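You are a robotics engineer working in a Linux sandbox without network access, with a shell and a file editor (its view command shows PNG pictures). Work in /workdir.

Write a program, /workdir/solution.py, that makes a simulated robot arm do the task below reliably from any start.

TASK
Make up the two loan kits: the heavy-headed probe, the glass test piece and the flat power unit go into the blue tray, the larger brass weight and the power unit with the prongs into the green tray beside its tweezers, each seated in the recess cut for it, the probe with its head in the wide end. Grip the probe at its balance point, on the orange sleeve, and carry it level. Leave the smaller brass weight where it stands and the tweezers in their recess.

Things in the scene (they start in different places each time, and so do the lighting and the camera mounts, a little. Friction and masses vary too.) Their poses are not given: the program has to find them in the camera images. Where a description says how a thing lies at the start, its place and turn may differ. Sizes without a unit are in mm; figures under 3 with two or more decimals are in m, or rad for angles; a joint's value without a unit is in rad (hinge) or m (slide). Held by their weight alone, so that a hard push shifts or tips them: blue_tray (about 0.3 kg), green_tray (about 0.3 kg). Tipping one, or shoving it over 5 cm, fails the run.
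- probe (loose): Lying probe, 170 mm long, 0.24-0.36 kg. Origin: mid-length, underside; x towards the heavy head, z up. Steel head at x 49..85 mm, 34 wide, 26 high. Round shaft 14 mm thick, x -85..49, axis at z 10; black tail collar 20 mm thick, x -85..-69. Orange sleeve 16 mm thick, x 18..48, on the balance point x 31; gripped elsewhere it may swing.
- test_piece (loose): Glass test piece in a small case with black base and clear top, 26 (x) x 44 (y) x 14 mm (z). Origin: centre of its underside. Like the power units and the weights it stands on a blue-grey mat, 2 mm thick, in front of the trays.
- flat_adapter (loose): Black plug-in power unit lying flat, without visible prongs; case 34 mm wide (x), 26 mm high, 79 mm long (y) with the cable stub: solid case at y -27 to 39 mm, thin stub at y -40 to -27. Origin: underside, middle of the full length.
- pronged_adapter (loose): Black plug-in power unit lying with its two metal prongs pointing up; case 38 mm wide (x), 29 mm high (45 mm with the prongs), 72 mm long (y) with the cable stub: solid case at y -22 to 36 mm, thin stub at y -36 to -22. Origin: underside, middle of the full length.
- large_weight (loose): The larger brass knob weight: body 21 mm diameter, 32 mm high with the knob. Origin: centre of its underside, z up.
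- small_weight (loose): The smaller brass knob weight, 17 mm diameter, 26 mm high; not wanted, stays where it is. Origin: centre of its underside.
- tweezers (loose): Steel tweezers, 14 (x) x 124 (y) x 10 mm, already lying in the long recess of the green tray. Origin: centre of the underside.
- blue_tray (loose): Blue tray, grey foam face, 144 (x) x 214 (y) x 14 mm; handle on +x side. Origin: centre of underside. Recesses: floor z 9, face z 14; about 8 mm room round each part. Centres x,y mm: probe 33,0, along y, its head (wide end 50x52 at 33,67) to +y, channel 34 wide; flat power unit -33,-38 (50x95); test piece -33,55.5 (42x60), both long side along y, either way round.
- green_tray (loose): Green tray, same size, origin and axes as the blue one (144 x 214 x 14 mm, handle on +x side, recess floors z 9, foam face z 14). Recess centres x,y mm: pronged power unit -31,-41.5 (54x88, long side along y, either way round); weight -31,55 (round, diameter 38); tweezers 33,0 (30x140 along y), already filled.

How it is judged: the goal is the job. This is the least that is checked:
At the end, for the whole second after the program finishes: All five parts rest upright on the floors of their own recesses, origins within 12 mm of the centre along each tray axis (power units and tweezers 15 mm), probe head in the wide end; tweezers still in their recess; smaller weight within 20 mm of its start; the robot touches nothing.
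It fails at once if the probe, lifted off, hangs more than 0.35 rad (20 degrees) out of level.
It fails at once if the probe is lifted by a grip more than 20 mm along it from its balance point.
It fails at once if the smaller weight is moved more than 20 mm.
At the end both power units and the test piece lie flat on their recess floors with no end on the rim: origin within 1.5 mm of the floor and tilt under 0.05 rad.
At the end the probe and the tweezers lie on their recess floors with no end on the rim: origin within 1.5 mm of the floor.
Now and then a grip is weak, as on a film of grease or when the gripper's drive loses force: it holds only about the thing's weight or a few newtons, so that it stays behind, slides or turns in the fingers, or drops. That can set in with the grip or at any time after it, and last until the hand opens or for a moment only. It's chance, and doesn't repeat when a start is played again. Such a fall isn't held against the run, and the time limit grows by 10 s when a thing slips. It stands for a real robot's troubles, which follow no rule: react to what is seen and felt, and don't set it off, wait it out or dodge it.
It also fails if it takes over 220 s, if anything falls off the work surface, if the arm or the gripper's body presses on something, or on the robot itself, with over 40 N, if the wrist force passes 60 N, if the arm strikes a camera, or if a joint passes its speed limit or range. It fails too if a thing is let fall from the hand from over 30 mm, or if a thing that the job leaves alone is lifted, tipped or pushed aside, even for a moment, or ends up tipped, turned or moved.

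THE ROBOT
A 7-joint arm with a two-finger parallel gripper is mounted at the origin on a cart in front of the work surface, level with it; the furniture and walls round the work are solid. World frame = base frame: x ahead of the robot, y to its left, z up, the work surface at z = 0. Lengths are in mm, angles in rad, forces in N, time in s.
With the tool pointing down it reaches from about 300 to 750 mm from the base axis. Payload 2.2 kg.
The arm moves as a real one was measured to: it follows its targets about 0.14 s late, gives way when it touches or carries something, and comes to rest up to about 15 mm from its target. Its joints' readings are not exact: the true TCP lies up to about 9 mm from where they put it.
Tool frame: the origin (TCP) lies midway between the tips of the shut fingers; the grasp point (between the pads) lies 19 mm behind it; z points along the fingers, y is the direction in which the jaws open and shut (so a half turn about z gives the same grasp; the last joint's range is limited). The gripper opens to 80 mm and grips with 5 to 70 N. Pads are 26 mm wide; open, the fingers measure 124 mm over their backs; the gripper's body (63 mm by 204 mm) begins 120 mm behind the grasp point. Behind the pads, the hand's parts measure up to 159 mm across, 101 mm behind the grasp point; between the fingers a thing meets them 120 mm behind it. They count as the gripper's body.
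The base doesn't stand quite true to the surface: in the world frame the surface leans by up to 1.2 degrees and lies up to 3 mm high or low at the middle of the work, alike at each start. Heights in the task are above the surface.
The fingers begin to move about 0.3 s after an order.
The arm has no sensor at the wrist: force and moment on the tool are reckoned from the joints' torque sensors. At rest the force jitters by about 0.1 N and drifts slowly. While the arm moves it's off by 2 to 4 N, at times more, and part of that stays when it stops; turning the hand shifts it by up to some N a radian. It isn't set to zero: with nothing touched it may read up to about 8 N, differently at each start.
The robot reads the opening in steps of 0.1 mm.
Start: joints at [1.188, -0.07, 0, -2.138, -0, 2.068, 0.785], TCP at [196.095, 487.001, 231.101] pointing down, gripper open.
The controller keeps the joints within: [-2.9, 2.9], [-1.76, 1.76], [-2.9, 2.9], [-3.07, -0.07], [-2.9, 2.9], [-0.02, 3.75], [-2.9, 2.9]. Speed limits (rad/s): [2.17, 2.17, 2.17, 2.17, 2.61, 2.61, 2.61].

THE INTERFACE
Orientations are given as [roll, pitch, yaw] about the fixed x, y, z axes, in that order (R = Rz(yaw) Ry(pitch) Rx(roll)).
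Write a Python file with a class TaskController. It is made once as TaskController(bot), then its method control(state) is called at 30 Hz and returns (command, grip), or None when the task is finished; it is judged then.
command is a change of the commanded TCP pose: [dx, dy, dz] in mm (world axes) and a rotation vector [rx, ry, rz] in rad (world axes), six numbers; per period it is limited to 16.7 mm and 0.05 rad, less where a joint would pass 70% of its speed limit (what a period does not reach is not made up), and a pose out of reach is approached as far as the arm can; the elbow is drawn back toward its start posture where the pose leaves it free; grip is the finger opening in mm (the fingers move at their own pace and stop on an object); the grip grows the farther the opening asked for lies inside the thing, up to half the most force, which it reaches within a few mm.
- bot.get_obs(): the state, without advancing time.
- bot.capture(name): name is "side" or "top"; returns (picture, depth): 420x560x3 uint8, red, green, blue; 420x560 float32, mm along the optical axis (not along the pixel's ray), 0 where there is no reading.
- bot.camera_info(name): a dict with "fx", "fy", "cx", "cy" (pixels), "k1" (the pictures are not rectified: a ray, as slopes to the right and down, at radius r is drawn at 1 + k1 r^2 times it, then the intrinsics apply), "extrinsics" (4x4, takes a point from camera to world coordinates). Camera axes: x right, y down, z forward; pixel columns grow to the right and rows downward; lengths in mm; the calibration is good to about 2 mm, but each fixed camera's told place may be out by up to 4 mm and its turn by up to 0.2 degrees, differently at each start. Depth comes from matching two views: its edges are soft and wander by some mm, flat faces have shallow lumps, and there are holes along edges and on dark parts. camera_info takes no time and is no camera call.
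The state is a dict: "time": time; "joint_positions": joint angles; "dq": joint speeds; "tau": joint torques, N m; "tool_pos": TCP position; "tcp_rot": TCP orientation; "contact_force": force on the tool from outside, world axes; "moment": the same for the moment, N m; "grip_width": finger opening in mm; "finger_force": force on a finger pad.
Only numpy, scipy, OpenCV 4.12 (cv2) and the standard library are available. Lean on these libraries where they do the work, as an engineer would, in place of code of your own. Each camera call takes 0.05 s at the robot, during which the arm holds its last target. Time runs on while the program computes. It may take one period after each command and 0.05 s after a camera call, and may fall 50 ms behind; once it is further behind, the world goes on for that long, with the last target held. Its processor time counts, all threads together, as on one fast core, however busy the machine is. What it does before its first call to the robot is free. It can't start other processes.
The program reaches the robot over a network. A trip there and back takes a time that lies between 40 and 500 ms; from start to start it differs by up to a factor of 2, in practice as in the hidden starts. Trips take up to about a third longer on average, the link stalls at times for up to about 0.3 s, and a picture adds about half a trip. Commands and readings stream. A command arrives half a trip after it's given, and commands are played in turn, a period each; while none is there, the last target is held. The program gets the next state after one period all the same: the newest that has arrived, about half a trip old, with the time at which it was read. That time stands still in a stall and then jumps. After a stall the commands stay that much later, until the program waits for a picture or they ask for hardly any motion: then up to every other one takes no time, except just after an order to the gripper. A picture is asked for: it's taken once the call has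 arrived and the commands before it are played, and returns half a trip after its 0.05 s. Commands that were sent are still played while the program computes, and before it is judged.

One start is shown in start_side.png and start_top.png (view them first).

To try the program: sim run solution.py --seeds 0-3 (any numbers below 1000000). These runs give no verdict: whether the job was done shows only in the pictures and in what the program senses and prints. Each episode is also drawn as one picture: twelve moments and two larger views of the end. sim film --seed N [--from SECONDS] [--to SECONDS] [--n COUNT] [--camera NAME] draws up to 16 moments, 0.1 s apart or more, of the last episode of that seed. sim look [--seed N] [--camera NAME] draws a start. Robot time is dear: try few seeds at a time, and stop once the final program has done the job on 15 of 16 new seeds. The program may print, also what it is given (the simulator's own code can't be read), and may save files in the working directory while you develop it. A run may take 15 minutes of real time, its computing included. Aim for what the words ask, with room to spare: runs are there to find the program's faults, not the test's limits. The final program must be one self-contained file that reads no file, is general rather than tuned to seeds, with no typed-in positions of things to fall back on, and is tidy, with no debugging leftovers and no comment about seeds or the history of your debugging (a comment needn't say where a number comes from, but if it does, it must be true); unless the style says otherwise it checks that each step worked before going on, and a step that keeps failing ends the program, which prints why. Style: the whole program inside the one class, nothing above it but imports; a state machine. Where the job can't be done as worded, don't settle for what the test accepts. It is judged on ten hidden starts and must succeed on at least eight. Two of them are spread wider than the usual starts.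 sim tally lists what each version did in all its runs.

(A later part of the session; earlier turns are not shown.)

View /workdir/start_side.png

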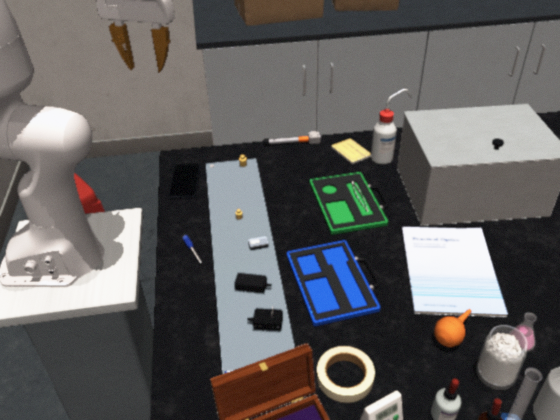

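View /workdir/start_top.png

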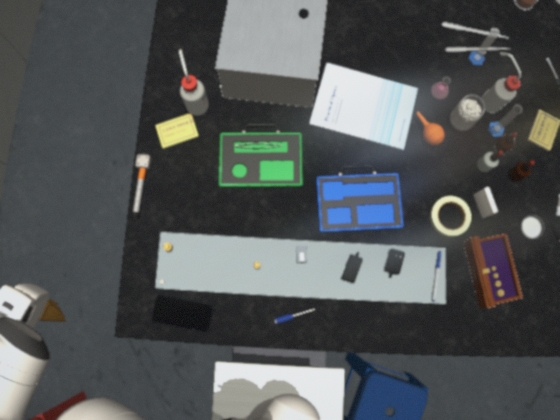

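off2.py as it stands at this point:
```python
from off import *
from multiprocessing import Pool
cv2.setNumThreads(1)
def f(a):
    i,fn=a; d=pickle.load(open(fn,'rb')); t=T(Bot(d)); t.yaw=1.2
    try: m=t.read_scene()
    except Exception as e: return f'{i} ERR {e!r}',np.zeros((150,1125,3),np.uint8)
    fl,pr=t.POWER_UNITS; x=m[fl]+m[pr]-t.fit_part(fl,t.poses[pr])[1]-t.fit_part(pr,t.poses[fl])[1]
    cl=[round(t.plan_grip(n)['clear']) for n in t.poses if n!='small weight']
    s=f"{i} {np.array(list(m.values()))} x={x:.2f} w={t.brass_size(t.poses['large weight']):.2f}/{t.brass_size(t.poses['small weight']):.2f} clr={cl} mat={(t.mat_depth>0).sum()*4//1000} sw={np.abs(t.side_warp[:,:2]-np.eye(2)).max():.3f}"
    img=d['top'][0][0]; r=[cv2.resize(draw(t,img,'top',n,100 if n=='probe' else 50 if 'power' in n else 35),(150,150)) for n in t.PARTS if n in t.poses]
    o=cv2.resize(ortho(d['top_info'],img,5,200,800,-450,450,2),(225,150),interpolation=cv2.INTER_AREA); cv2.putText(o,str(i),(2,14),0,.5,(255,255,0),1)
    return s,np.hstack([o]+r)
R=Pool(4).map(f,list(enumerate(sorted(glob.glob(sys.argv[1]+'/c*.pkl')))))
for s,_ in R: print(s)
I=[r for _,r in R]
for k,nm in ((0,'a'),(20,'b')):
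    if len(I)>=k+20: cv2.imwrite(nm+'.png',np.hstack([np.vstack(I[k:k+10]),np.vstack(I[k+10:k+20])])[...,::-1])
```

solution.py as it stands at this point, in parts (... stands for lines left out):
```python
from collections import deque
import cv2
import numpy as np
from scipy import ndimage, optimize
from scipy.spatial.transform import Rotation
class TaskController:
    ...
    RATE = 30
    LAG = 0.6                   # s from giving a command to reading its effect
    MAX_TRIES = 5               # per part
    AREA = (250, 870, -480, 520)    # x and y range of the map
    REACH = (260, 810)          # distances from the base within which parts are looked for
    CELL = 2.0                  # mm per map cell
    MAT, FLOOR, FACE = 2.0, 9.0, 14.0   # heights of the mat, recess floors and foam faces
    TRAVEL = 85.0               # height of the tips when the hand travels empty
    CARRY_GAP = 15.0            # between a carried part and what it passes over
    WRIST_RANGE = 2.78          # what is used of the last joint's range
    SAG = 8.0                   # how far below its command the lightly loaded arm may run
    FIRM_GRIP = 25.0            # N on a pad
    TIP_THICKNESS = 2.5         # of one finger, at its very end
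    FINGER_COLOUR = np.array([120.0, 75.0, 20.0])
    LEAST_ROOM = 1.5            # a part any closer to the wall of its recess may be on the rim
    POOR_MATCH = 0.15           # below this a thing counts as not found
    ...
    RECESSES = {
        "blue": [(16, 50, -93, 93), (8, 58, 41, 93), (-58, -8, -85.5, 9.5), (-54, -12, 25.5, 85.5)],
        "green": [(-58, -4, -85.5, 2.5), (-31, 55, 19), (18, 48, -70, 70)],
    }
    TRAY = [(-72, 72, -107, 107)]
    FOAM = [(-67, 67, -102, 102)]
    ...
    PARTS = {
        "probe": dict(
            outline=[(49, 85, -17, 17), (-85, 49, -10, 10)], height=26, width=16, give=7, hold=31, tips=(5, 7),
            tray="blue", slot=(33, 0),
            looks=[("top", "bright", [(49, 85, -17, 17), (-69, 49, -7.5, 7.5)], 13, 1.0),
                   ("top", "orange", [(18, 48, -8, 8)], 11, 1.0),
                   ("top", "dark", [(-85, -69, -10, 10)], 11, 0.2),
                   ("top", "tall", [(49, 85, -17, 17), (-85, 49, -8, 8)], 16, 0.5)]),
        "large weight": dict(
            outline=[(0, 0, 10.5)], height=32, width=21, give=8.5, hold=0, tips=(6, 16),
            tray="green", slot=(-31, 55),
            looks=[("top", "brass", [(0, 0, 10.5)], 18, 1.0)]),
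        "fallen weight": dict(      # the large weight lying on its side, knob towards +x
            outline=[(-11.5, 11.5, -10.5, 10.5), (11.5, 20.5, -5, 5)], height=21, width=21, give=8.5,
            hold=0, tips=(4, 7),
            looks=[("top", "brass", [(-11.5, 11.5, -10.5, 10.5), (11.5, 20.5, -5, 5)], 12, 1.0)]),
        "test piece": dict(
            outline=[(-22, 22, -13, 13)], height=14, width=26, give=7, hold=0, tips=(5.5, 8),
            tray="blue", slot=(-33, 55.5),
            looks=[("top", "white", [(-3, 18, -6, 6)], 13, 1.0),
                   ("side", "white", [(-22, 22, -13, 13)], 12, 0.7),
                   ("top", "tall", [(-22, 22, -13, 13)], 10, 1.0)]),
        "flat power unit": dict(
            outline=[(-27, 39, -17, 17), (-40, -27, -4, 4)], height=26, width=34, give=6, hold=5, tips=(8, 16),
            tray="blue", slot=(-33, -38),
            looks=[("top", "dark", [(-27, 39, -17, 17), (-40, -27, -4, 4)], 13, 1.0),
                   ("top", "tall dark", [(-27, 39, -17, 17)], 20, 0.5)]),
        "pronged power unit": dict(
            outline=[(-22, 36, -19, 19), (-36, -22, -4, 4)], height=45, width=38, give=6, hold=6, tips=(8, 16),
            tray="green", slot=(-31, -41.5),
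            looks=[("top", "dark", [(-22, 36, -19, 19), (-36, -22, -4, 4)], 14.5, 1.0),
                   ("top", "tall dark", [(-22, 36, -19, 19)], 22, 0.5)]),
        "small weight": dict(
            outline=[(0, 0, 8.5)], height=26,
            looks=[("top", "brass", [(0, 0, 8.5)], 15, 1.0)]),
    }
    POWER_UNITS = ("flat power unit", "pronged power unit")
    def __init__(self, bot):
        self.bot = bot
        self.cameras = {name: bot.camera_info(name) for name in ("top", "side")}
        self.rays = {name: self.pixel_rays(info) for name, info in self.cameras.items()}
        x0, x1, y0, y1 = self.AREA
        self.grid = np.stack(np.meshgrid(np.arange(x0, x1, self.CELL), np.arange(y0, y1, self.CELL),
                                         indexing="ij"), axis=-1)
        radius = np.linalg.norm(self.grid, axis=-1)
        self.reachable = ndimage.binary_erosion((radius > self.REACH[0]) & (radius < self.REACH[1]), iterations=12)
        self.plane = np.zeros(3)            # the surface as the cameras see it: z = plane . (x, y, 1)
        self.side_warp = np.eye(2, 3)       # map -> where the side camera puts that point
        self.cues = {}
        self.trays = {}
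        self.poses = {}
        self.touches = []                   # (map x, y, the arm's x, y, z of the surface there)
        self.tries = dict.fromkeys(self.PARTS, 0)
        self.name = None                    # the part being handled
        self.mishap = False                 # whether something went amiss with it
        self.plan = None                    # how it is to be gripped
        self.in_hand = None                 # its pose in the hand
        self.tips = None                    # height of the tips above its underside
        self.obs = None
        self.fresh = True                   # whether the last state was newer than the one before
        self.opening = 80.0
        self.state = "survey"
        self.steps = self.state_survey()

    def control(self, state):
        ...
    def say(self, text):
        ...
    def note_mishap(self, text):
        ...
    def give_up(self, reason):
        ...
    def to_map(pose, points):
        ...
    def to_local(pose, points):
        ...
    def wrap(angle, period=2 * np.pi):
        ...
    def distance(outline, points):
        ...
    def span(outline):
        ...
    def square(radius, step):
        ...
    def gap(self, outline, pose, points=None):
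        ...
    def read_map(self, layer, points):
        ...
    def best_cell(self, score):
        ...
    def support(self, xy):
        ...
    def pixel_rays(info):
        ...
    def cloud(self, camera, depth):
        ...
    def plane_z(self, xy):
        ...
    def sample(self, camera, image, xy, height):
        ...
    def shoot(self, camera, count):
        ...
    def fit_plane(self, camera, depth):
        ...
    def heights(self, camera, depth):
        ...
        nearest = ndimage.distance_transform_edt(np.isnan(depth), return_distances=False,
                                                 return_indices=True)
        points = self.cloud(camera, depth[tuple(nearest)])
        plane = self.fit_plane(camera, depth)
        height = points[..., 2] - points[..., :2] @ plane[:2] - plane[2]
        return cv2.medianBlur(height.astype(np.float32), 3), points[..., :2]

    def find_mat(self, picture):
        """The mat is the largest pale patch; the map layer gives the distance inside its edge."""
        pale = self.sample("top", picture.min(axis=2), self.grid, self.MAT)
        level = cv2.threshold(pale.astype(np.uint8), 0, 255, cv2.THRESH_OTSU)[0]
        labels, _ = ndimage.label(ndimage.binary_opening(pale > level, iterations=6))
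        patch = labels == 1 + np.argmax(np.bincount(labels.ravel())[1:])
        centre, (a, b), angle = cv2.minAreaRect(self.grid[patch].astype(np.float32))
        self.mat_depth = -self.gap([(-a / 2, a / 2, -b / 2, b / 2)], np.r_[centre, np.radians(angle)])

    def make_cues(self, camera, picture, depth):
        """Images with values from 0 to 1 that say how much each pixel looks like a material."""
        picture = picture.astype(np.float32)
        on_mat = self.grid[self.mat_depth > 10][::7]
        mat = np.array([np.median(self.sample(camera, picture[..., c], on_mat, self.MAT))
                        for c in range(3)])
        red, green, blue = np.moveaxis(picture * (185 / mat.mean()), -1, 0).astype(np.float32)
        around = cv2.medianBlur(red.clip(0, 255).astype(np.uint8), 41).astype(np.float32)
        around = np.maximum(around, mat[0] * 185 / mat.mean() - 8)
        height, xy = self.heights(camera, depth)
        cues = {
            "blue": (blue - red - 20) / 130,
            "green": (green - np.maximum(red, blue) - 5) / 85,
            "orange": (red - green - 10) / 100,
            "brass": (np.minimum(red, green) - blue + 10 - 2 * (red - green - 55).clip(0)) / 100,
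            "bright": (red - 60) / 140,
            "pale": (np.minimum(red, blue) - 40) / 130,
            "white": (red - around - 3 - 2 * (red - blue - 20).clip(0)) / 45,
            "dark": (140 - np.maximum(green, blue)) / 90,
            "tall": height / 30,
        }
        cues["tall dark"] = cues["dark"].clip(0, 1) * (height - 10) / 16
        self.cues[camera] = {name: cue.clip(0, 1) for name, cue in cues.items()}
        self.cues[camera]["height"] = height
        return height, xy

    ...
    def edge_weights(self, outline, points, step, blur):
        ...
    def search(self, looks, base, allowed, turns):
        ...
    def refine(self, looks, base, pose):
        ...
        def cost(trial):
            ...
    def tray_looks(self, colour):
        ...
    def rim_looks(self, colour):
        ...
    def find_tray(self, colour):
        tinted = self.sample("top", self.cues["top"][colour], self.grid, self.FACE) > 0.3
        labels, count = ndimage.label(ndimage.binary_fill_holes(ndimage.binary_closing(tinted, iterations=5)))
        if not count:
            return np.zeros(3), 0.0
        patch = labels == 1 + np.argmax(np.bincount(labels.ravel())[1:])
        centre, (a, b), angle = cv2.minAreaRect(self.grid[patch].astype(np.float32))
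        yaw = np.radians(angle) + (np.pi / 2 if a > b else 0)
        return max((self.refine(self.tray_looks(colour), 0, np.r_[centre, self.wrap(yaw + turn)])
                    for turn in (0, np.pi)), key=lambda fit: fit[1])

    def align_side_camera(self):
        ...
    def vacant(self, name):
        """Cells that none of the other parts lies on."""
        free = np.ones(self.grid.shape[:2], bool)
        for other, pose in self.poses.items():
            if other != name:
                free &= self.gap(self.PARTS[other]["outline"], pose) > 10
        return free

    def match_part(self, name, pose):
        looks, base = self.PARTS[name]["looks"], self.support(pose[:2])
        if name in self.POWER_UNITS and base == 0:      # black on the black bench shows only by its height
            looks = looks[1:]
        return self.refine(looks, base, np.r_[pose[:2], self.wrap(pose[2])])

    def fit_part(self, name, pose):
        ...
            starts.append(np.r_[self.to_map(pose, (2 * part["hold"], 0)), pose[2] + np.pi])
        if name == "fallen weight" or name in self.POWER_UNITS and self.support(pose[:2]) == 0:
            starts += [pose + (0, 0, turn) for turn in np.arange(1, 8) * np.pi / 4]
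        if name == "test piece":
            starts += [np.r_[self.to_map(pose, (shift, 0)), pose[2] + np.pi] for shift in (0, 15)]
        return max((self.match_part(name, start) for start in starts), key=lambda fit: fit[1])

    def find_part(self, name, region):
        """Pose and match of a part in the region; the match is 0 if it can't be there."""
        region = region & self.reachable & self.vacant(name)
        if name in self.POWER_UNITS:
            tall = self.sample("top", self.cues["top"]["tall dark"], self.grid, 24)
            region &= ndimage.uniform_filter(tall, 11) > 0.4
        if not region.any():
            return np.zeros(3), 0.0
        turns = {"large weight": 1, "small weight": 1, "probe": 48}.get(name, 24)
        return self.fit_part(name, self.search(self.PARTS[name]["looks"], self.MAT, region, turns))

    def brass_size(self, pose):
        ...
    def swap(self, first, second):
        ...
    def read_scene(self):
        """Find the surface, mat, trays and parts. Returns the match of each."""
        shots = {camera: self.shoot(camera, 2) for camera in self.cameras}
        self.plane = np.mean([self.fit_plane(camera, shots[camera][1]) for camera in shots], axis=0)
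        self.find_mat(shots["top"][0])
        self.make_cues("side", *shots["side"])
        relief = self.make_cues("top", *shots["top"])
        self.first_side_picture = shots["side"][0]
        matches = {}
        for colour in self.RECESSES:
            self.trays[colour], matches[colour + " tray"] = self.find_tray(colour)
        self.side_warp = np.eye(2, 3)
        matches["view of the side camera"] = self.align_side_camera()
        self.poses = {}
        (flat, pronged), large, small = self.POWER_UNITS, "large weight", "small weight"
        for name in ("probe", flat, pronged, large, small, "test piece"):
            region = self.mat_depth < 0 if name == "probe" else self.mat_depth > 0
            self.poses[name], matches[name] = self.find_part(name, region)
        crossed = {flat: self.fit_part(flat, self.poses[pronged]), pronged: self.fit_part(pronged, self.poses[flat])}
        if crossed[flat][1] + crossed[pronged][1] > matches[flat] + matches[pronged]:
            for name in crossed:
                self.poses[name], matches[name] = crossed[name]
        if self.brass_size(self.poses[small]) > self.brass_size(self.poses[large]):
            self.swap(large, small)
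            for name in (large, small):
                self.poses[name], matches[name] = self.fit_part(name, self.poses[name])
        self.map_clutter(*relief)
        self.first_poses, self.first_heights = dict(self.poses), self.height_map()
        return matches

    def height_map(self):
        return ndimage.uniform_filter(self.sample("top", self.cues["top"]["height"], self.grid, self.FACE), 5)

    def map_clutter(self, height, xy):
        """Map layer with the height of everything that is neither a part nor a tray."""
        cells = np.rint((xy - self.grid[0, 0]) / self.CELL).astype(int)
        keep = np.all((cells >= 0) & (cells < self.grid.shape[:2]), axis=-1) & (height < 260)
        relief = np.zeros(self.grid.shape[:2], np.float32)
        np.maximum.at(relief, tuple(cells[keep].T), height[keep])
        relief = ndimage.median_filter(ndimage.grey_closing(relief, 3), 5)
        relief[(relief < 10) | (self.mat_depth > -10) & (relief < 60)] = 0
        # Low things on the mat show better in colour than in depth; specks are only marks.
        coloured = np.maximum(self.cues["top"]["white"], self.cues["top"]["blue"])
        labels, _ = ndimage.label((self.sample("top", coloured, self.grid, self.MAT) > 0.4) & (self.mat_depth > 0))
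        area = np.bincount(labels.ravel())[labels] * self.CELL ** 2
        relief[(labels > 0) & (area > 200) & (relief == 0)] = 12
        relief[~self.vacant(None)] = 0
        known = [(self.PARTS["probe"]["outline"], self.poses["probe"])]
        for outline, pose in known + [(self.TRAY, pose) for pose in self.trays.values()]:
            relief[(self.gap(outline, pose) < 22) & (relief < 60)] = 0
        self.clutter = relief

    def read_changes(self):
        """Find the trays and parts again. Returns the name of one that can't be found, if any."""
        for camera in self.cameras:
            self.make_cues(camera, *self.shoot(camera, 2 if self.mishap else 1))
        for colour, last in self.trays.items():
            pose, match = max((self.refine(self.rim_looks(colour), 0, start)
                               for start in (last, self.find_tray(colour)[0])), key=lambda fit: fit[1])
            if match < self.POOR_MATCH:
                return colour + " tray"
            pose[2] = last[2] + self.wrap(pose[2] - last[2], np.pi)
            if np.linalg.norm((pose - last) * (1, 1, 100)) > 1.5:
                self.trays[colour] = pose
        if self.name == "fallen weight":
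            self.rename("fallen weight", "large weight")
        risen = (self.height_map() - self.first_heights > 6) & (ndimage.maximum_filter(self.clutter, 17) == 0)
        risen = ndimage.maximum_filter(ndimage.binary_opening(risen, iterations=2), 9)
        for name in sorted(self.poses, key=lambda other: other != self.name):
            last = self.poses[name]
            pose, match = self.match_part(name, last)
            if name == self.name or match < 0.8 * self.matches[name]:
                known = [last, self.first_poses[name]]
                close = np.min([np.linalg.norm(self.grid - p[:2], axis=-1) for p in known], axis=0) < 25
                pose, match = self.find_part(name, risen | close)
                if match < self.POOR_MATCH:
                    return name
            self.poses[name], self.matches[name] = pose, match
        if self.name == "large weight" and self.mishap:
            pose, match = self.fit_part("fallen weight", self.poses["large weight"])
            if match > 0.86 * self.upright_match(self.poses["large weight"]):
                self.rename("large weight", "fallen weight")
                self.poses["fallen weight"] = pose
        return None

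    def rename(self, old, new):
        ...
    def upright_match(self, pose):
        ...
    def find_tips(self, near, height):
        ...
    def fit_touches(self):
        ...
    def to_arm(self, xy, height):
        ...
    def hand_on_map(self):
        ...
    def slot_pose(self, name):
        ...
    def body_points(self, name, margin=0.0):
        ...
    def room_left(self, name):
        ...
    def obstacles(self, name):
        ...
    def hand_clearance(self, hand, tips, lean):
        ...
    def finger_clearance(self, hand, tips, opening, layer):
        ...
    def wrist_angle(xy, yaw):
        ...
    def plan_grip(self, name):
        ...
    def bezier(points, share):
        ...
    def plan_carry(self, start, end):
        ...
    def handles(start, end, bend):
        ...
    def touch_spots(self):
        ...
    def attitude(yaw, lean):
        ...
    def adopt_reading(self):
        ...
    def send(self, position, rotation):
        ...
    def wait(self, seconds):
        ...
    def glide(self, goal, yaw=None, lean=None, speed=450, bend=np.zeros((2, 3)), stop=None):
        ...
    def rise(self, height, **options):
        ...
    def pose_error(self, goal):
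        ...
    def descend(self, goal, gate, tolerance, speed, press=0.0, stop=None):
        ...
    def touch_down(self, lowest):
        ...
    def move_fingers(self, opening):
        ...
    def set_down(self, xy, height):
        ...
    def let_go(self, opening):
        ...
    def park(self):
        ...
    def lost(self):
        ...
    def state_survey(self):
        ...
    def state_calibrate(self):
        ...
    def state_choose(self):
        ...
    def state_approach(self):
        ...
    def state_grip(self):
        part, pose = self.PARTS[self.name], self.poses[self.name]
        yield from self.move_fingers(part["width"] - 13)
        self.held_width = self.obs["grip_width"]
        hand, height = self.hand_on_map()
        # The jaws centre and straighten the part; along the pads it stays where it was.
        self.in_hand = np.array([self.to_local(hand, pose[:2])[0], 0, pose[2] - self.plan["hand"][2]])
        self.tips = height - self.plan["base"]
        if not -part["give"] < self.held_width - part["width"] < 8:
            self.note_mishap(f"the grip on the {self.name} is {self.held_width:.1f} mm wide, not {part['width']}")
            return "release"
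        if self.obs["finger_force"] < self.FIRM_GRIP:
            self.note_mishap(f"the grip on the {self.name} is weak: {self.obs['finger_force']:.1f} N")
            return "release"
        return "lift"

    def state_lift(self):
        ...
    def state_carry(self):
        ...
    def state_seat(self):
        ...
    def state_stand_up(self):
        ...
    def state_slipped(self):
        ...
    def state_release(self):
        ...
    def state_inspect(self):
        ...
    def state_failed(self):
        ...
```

```bash
cd /workdir; cp solution.py v1.py; python3 - <<'E'
s=open('solution.py').read()
def rep(a,b,n=1):
    global s
    assert s.count(a)==n,(a,s.count(a)); s=s.replace(a,b)
def between(a,b,new):
    global s
    i=s.index(a); j=s.index(b,i); s=s[:i]+new+s[j:]
between("    def find_mat(","        centre, (a, b), angle = cv2.minAreaRect(self.grid[patch].astype(np.float32))\n        self.mat_depth",'''    def find_mat(self, picture, depth):
        """The mat is the largest flat patch paler than the bench beside it, whether lit or shaded.

        The map layer mat_depth gives the distance inside its edge.
        """
        pale = ndimage.median_filter(self.sample("top", picture.min(axis=2), self.grid, self.MAT), 3)
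        height = ndimage.uniform_filter(self.sample("top", self.heights("top", depth)[0], self.grid, 0), 3)
        bench = ndimage.grey_opening(pale, (110, 1))
        lit = np.percentile(pale[self.reachable & (np.abs(height) < 8)], 90)
        patches = (pale > np.maximum(1.6 * bench, 0.38 * lit)) & (np.abs(height) < 9)
        labels, _ = ndimage.label(ndimage.binary_opening(patches, np.ones((3, 3)), iterations=6))
        patch = labels == 1 + np.argmax(np.bincount(labels.ravel())[1:])
''')
rep('self.find_mat(shots["top"][0])','self.find_mat(*shots["top"])')
between("        on_mat = self.grid[self.mat_depth > 10][::7]","        cues = {",'''        height, xy = self.heights(camera, depth)
        on_mat = (self.read_map(self.mat_depth, xy) > 4) & (np.abs(height) < 10)
        level = picture[on_mat].mean(axis=1)
        mat = np.median(picture[on_mat][level > 0.85 * np.percentile(level, 90)], axis=0)    # where it is lit
        red, green, blue = np.moveaxis(picture * (185 / mat.mean()), -1, 0).astype(np.float32)
        mat_red = mat[0] * 185 / mat.mean()
        ground = cv2.medianBlur(np.where(on_mat, red, mat_red).clip(0, 255).astype(np.uint8), 41).astype(np.float32)
        tint = 2 * (red - blue - 20).clip(0)
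        white_lit = (red - np.maximum(ground, 0.92 * mat_red) - 3 - tint) / 45
        shaded = (red < 0.85 * mat_red) & ((ground < 0.75 * mat_red) | ~on_mat)
        white_shaded = ndimage.grey_opening(shaded * (red - 0.62 * mat_red - tint) / 25, 3)
        exposure = 220 / np.maximum(red, 130)
''')
rep('''"orange": (red - green - 10) / 100,''','''"orange": (red - green - 10) * exposure / 100,''')
rep('''"brass": (np.minimum(red, green) - blue + 10 - 2 * (red - green - 55).clip(0)) / 100,''','''"brass": (np.minimum(red, green) - blue + 10 - 2 * (red - green - 55).clip(0)) * exposure / 100,''')
rep('''"white": (red - around - 3 - 2 * (red - blue - 20).clip(0)) / 45,''','''"white": np.maximum(white_lit, white_shaded),''')
rep('''"pale": (np.minimum(red, blue) - 40) / 130,''','''"pale": np.log(np.minimum(red, blue).clip(45) / 45) / np.log(4),''') if 0 else None
between("    def match_part(","    def find_part(",'''    def on_bare_bench(self, name, pose):
        """Whether it is a black power unit on the black bench, which shows only by its height."""
        if name not in self.POWER_UNITS:
            return False
        points = self.to_map(pose, self.body_points(name)[::60])
        return np.mean([self.support(point) > 0 for point in points]) < 0.2

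    def match_part(self, name, starts):
        """The best pose and match of a part near any of the starting poses."""
        looks, base = self.PARTS[name]["looks"], self.support(starts[0][:2])
        if self.on_bare_bench(name, starts[0]):
            looks = looks[1:]
        return max((self.refine(looks, base, np.r_[start[:2], self.wrap(start[2])]) for start in starts),
                   key=lambda fit: fit[1])

    def fit_part(self, name, pose):
        """Refine a part's pose, trying it other ways round too."""
        starts = [pose]
        if name in self.POWER_UNITS:
            starts.append(np.r_[self.to_map(pose, (13, 0)), pose[2] + np.pi])
        if name == "fallen weight" or self.on_bare_bench(name, pose):
            starts += [pose + (0, 0, turn) for turn in np.arange(1, 8) * np.pi / 4]
        if name == "test piece":
            starts += [np.r_[self.to_map(pose, (shift, 0)), pose[2] + np.pi] for shift in (0, 15)]
        return self.match_part(name, starts)

''')
rep("pose, match = self.match_part(name, last)","pose, match = self.match_part(name, [last])")
between("        # Low things on the mat show","        relief[~self.vacant(None)] = 0","        relief[strays & (relief == 0)] = 12\n")
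rep("def map_clutter(self, height, xy):","def map_clutter(self, height, xy, strays):")
rep("self.map_clutter(*relief)","self.map_clutter(*relief, strays)")
rep('''    def height_map(self):''','''    def find_strays(self):
        """Cells on the mat covered by something low, pale or blue, and longer than the test piece."""
        coloured = np.maximum(self.cues["top"]["white"], self.cues["top"]["blue"])
        marked = (self.sample("top", coloured, self.grid, self.MAT + 5) > 0.3) & (self.mat_depth > 0)
        labels, _ = ndimage.label(ndimage.binary_closing(marked, iterations=2))
        height = self.sample("top", self.cues["top"]["height"], self.grid, self.MAT + 5)
        strays = np.zeros_like(marked)
        for index, box in enumerate(ndimage.find_objects(labels), 1):
            cells = labels[box] == index
            length = max(cv2.minAreaRect(self.grid[box][cells].astype(np.float32))[1])
            if length > 62 and height[box][cells].mean() > 3:
                strays[box] |= cells
        return strays

    def height_map(self):''')
rep('''            region = self.mat_depth < 0 if name == "probe" else self.mat_depth > 0
''','''            region = self.mat_depth < 10 if name == "probe" else on_mat
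''')
rep('''        self.poses = {}
        (flat''','''        self.poses = {}
        strays = self.find_strays()
        on_mat = (self.mat_depth > -20) & ~ndimage.binary_dilation(strays, iterations=5)
        (flat''')
rep('''        if not -part["give"] < self.held_width - part["width"] < 8:
            self.note_mishap(f"the grip on the {self.name} is {self.held_width:.1f} mm wide, not {part['width']}")
            return "release"
        if self.obs["finger_force"] < self.FIRM_GRIP:
            self.note_mishap(f"the grip on the {self.name} is weak: {self.obs['finger_force']:.1f} N")
            return "release"
        return "lift"
''','''        if not self.lost() and self.obs["finger_force"] < self.FIRM_GRIP:
            self.note_mishap(f"the grip on the {self.name} is weak: {self.obs['finger_force']:.1f} N")
            return "release"
        if self.name in self.POWER_UNITS and not self.units_felt:
            # The two look much alike, so the first firm grip on one checks which it is.
            self.units_felt = True
            felt = min(self.POWER_UNITS, key=lambda name: abs(self.PARTS[name]["width"] - 2.4 - self.held_width))
            if felt != self.name and abs(self.PARTS[felt]["width"] - 2.4 - self.held_width) < 1.2:
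                self.note_mishap(f"what looked like the {self.name} is as wide as the {felt}")
                self.swap(*self.POWER_UNITS)
                self.name = felt
                return "release"
        if not -part["give"] < self.held_width - part["width"] < 8:
            self.note_mishap(f"the grip on the {self.name} is {self.held_width:.1f} mm wide, not {part['width']}")
            return "release"
        return "lift"
''')
rep('''        self.plan = None ''','''        self.units_felt = False             # whether a grip has told the power units apart
        self.plan = None ''')
open('solution.py','w').write(s)
E
python3 off2.py old | cut -c1-140 ;echo; python3 off2.py data
```

View /workdir/a.png

View /workdir/b.png

```text
0 [0.69 0.61 0.99 0.45 0.58 0.56 0.55 0.55 0.42] x=0.23 w=0.99/0.72 clr=[12, 12, 12, 12, 12] mat=108 sw=0.005
1 [0.65 0.54 0.98 0.44 0.52 0.57 0.62 0.58 0.36] x=0.23 w=0.95/0.66 clr=[12, 12, 12, 12, 12] mat=110 sw=0.006
2 [0.58 0.58 0.98 0.43 0.5  0.57 0.6  0.55 0.42] x=0.21 w=0.91/0.62 clr=[12, 12, 12, 12, 12] mat=110 sw=0.008
3 [0.62 0.53 0.98 0.46 0.53 0.48 0.58 0.6  0.26] x=0.21 w=1.03/0.65 clr=[12, 12, 12, 12, 12] mat=109 sw=0.010
4 [0.67 0.59 0.99 0.45 0.5  0.56 0.67 0.64 0.37] x=0.22 w=0.92/0.59 clr=[12, 12, 12, 12, 12] mat=108 sw=0.005
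5 [0.64 0.58 0.98 0.46 0.53 0.57 0.61 0.58 0.3 ] x=0.19 w=0.91/0.66 clr=[12, 12, 12, 12, 12] mat=107 sw=0.004
6 [0.56 0.62 0.99 0.41 0.59 0.54 0.57 0.56 0.27] x=0.21 w=0.96/0.69 clr=[12, 12, 12, 12, 12] mat=108 sw=0.007
7 [0.6  0.54 0.97 0.41 0.41 0.47 0.6  0.58 0.4 ] x=0.15 w=0.91/0.60 clr=[12, 12, 12, 12, 6] mat=108 sw=0.006
8 [0.69 0.62 0.99 0.42 0.52 0.59 0.63 0.59 0.44] x=0.30 w=0.88/0.62 clr=[12, 12, 12, 12, 12] mat=107 sw=0.007
9 [0.6  0.6  0.99 0.42 0.54 0.56 0.61 0.6  0.48] x=0.28 w=0.93/0.65 clr=[12, 12, 12, 12, 12] mat=108 sw=0.005
10 [0.64 0.56 0.98 0.43 0.5  0.54 0.63 0.58 0.5 ] x=0.30 w=0.90/0.62 clr=[12, 12, 12, 12, 8] mat=109 sw=0.006
11 [0.68 0.57 0.98 0.46 0.51 0.51 0.59 0.57 0.33] x=0.14 w=0.96/0.64 clr=[12, 12, 12, 12, 12] mat=109 sw=0.005
12 [0.63 0.51 0.99 0.46 0.49 0.47 0.56 0.53 0.36] x=0.25 w=1.00/0.65 clr=[12, 12, 12, 12, 12] mat=108 sw=0.002
13 [0.64 0.51 0.98 0.45 0.45 0.45 0.59 0.58 0.45] x=0.17 w=0.95/0.62 clr=[12, 12, 12, 12, 12] mat=108 sw=0.005
14 [0.68 0.62 0.99 0.46 0.52 0.59 0.58 0.58 0.38] x=0.23 w=0.96/0.68 clr=[12, 12, 12, 12, 12] mat=110 sw=0.003
15 [0.58 0.51 0.97 0.42 0.48 0.48 0.61 0.59 0.33] x=0.18 w=0.92/0.62 clr=[12, 12, 12, 12, 12] mat=108 sw=0.007
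16 [0.69 0.54 0.99 0.44 0.5  0.5  0.63 0.62 0.45] x=0.11 w=1.05/0.59 clr=[12, 12, 12, 12, 12] mat=110 sw=0.005
17 [0.59 0.63 0.98 0.48 0.53 0.44 0.49 0.48 0.48] x=0.25 w=1.07/0.74 clr=[12, 12, 12, 12, 12] mat=108 sw=0.009

0 [0.56 0.4  0.98 0.4  0.51 0.56 0.61 0.58 0.34] x=0.22 w=1.01/0.68 clr=[12, 12, 12, 12, 12] mat=108 sw=0.009
1 [0.66 0.54 0.99 0.47 0.53 0.57 0.62 0.61 0.43] x=0.16 w=0.98/0.65 clr=[12, 12, 12, 12, 12] mat=110 sw=0.004
2 [0.68 0.61 0.98 0.43 0.51 0.46 0.51 0.53 0.35] x=0.17 w=1.12/0.76 clr=[12, 12, 12, 12, 12] mat=108 sw=0.005
3 [0.67 0.63 0.99 0.43 0.48 0.56 0.61 0.61 0.44] x=0.22 w=0.91/0.63 clr=[12, 12, 12, 12, 12] mat=108 sw=0.005
4 [0.63 0.56 0.99 0.39 0.52 0.55 0.63 0.61 0.41] x=0.16 w=0.91/0.59 clr=[12, 12, 12, 12, 12] mat=107 sw=0.003
5 [0.67 0.6  0.98 0.44 0.51 0.5  0.63 0.58 0.35] x=0.16 w=0.96/0.71 clr=[12, 12, 12, 12, 12] mat=108 sw=0.001
6 [0.54 0.5  0.98 0.46 0.25 0.54 0.58 0.57 0.34] x=0.10 w=1.01/0.70 clr=[12, 12, 12, 12, 10] mat=109 sw=0.003
7 [0.63 0.51 0.98 0.48 0.4  0.46 0.51 0.51 0.35] x=0.08 w=0.98/0.67 clr=[12, 8, 12, 12, 12] mat=108 sw=0.006
8 [0.59 0.58 0.99 0.46 0.52 0.51 0.62 0.58 0.4 ] x=0.20 w=1.00/0.63 clr=[12, 11, 12, 12, 5] mat=110 sw=0.005
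9 [0.67 0.55 0.98 0.47 0.41 0.46 0.58 0.56 0.41] x=0.15 w=0.98/0.62 clr=[12, 12, 12, 12, 12] mat=106 sw=0.002
10 [0.63 0.53 0.98 0.44 0.58 0.55 0.61 0.58 0.43] x=0.17 w=0.96/0.67 clr=[12, 12, 12, 12, 12] mat=111 sw=0.009
11 [0.64 0.54 0.99 0.44 0.55 0.51 0.56 0.54 0.49] x=0.24 w=1.00/0.70 clr=[12, 12, 12, 12, 7] mat=110 sw=0.006
12 [0.66 0.54 0.98 0.44 0.5  0.51 0.55 0.56 0.31] x=0.12 w=0.97/0.68 clr=[12, 12, 12, 12, 12] mat=108 sw=0.012
13 [0.62 0.52 0.98 0.44 0.38 0.45 0.55 0.51 0.4 ] x=0.11 w=1.03/0.65 clr=[12, 12, 12, 12, 12] mat=109 sw=0.005
14 [0.62 0.49 0.98 0.43 0.46 0.47 0.57 0.55 0.44] x=0.14 w=0.98/0.63 clr=[12, 12, 12, 12, 12] mat=108 sw=0.004
15 [0.61 0.51 0.98 0.43 0.41 0.4  0.57 0.55 0.43] x=0.15 w=0.89/0.62 clr=[12, 12, 12, 12, 12] mat=106 sw=0.003
16 [0.65 0.62 0.98 0.46 0.51 0.54 0.55 0.54 0.38] x=0.05 w=1.04/0.73 clr=[12, 12, 10, 12, 12] mat=109 sw=0.005
17 [0.67 0.64 0.99 0.45 0.53 0.54 0.59 0.56 0.41] x=0.27 w=0.97/0.63 clr=[12, 12, 12, 12, 12] mat=110 sw=0.013
18 [0.66 0.49 0.98 0.46 0.5  0.58 0.54 0.57 0.39] x=0.23 w=0.92/0.65 clr=[12, 12, 12, 12, 12] mat=108 sw=0.005
19 [0.65 0.53 0.98 0.45 0.47 0.56 0.61 0.59 0.4 ] x=0.19 w=1.01/0.64 clr=[12, 12, 12, 12, 12] mat=110 sw=0.003
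20 [0.66 0.52 0.98 0.44 0.46 0.31 0.59 0.52 0.39] x=0.16 w=0.99/0.66 clr=[12, 12, 12, 12, 12] mat=107 sw=0.005
21 [0.6  0.57 0.98 0.45 0.42 0.45 0.49 0.51 0.42] x=0.10 w=1.08/0.70 clr=[12, 12, 12, 12, 10] mat=108 sw=0.007
22 [0.6  0.56 0.98 0.46 0.41 0.45 0.56 0.52 0.37] x=0.21 w=0.96/0.67 clr=[12, 12, 8, 12, 12] mat=109 sw=0.011
23 [0.6  0.48 0.97 0.43 0.43 0.42 0.56 0.53 0.43] x=0.19 w=0.92/0.62 clr=[12, 12, 12, 12, 12] mat=109 sw=0.005
24 [0.64 0.54 0.99 0.45 0.46 0.3  0.56 0.57 0.39] x=0.10 w=1.14/0.66 clr=[12, 12, 12, 12, 12] mat=108 sw=0.005
25 [0.61 0.53 0.98 0.46 0.45 0.46 0.5  0.49 0.45] x=0.21 w=1.00/0.71 clr=[12, 12, 12, 12, 12] mat=105 sw=0.003
26 [0.63 0.5  0.98 0.47 0.49 0.58 0.61 0.59 0.5 ] x=0.29 w=1.00/0.66 clr=[12, 12, 12, 12, 12] mat=110 sw=0.005
27 [0.63 0.59 0.98 0.44 0.46 0.49 0.48 0.49 0.48] x=0.20 w=1.05/0.67 clr=[12, 12, 12, 12, 12] mat=108 sw=0.003
28 [0.65 0.52 0.98 0.46 0.44 0.45 0.55 0.54 0.38] x=0.19 w=1.02/0.69 clr=[12, 12, 12, 12, 12] mat=108 sw=0.007
29 [0.57 0.61 0.98 0.46 0.45 0.52 0.56 0.54 0.46] x=0.13 w=1.03/0.70 clr=[12, 12, 12, 12, 12] mat=111 sw=0.009
30 [0.62 0.55 0.98 0.48 0.47 0.51 0.5  0.5  0.41] x=0.26 w=1.06/0.78 clr=[12, 12, 12, 12, 12] mat=106 sw=0.003
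31 [0.67 0.52 0.99 0.44 0.51 0.5  0.59 0.57 0.43] x=0.16 w=0.94/0.63 clr=[12, 12, 12, 12, 12] mat=110 sw=0.004
32 [0.61 0.53 0.98 0.44 0.43 0.47 0.59 0.56 0.42] x=0.14 w=1.02/0.67 clr=[12, 12, 12, 12, 12] mat=106 sw=0.006
33 [0.68 0.53 0.99 0.44 0.47 0.54 0.65 0.6  0.4 ] x=0.18 w=0.91/0.61 clr=[12, 12, 12, 12, 12] mat=109 sw=0.003
34 [0.62 0.48 0.99 0.47 0.51 0.54 0.58 0.58 0.37] x=0.29 w=1.05/0.73 clr=[12, 12, 12, 12, 12] mat=110 sw=0.005
35 [0.68 0.51 0.98 0.4  0.47 0.5  0.58 0.57 0.34] x=0.23 w=0.96/0.70 clr=[12, 12, 12, 12, 12] mat=110 sw=0.007
36 [0.64 0.52 0.98 0.48 0.46 0.5  0.57 0.54 0.42] x=0.27 w=1.00/0.70 clr=[12, 12, 12, 12, 12] mat=108 sw=0.010
37 [0.6  0.57 0.98 0.46 0.51 0.55 0.62 0.58 0.38] x=0.25 w=0.86/0.63 clr=[12, 4, 12, 12, 12] mat=110 sw=0.007
38 [0.66 0.61 0.99 0.43 0.58 0.53 0.59 0.59 0.35] x=0.23 w=0.98/0.67 clr=[12, 12, 12, 12, 12] mat=110 sw=0.016
39 [0.68 0.55 0.98 0.41 0.48 0.61 0.64 0.62 0.37] x=0.26 w=0.92/0.66 clr=[12, 12, 12, 10, 12] mat=108 sw=0.005
```

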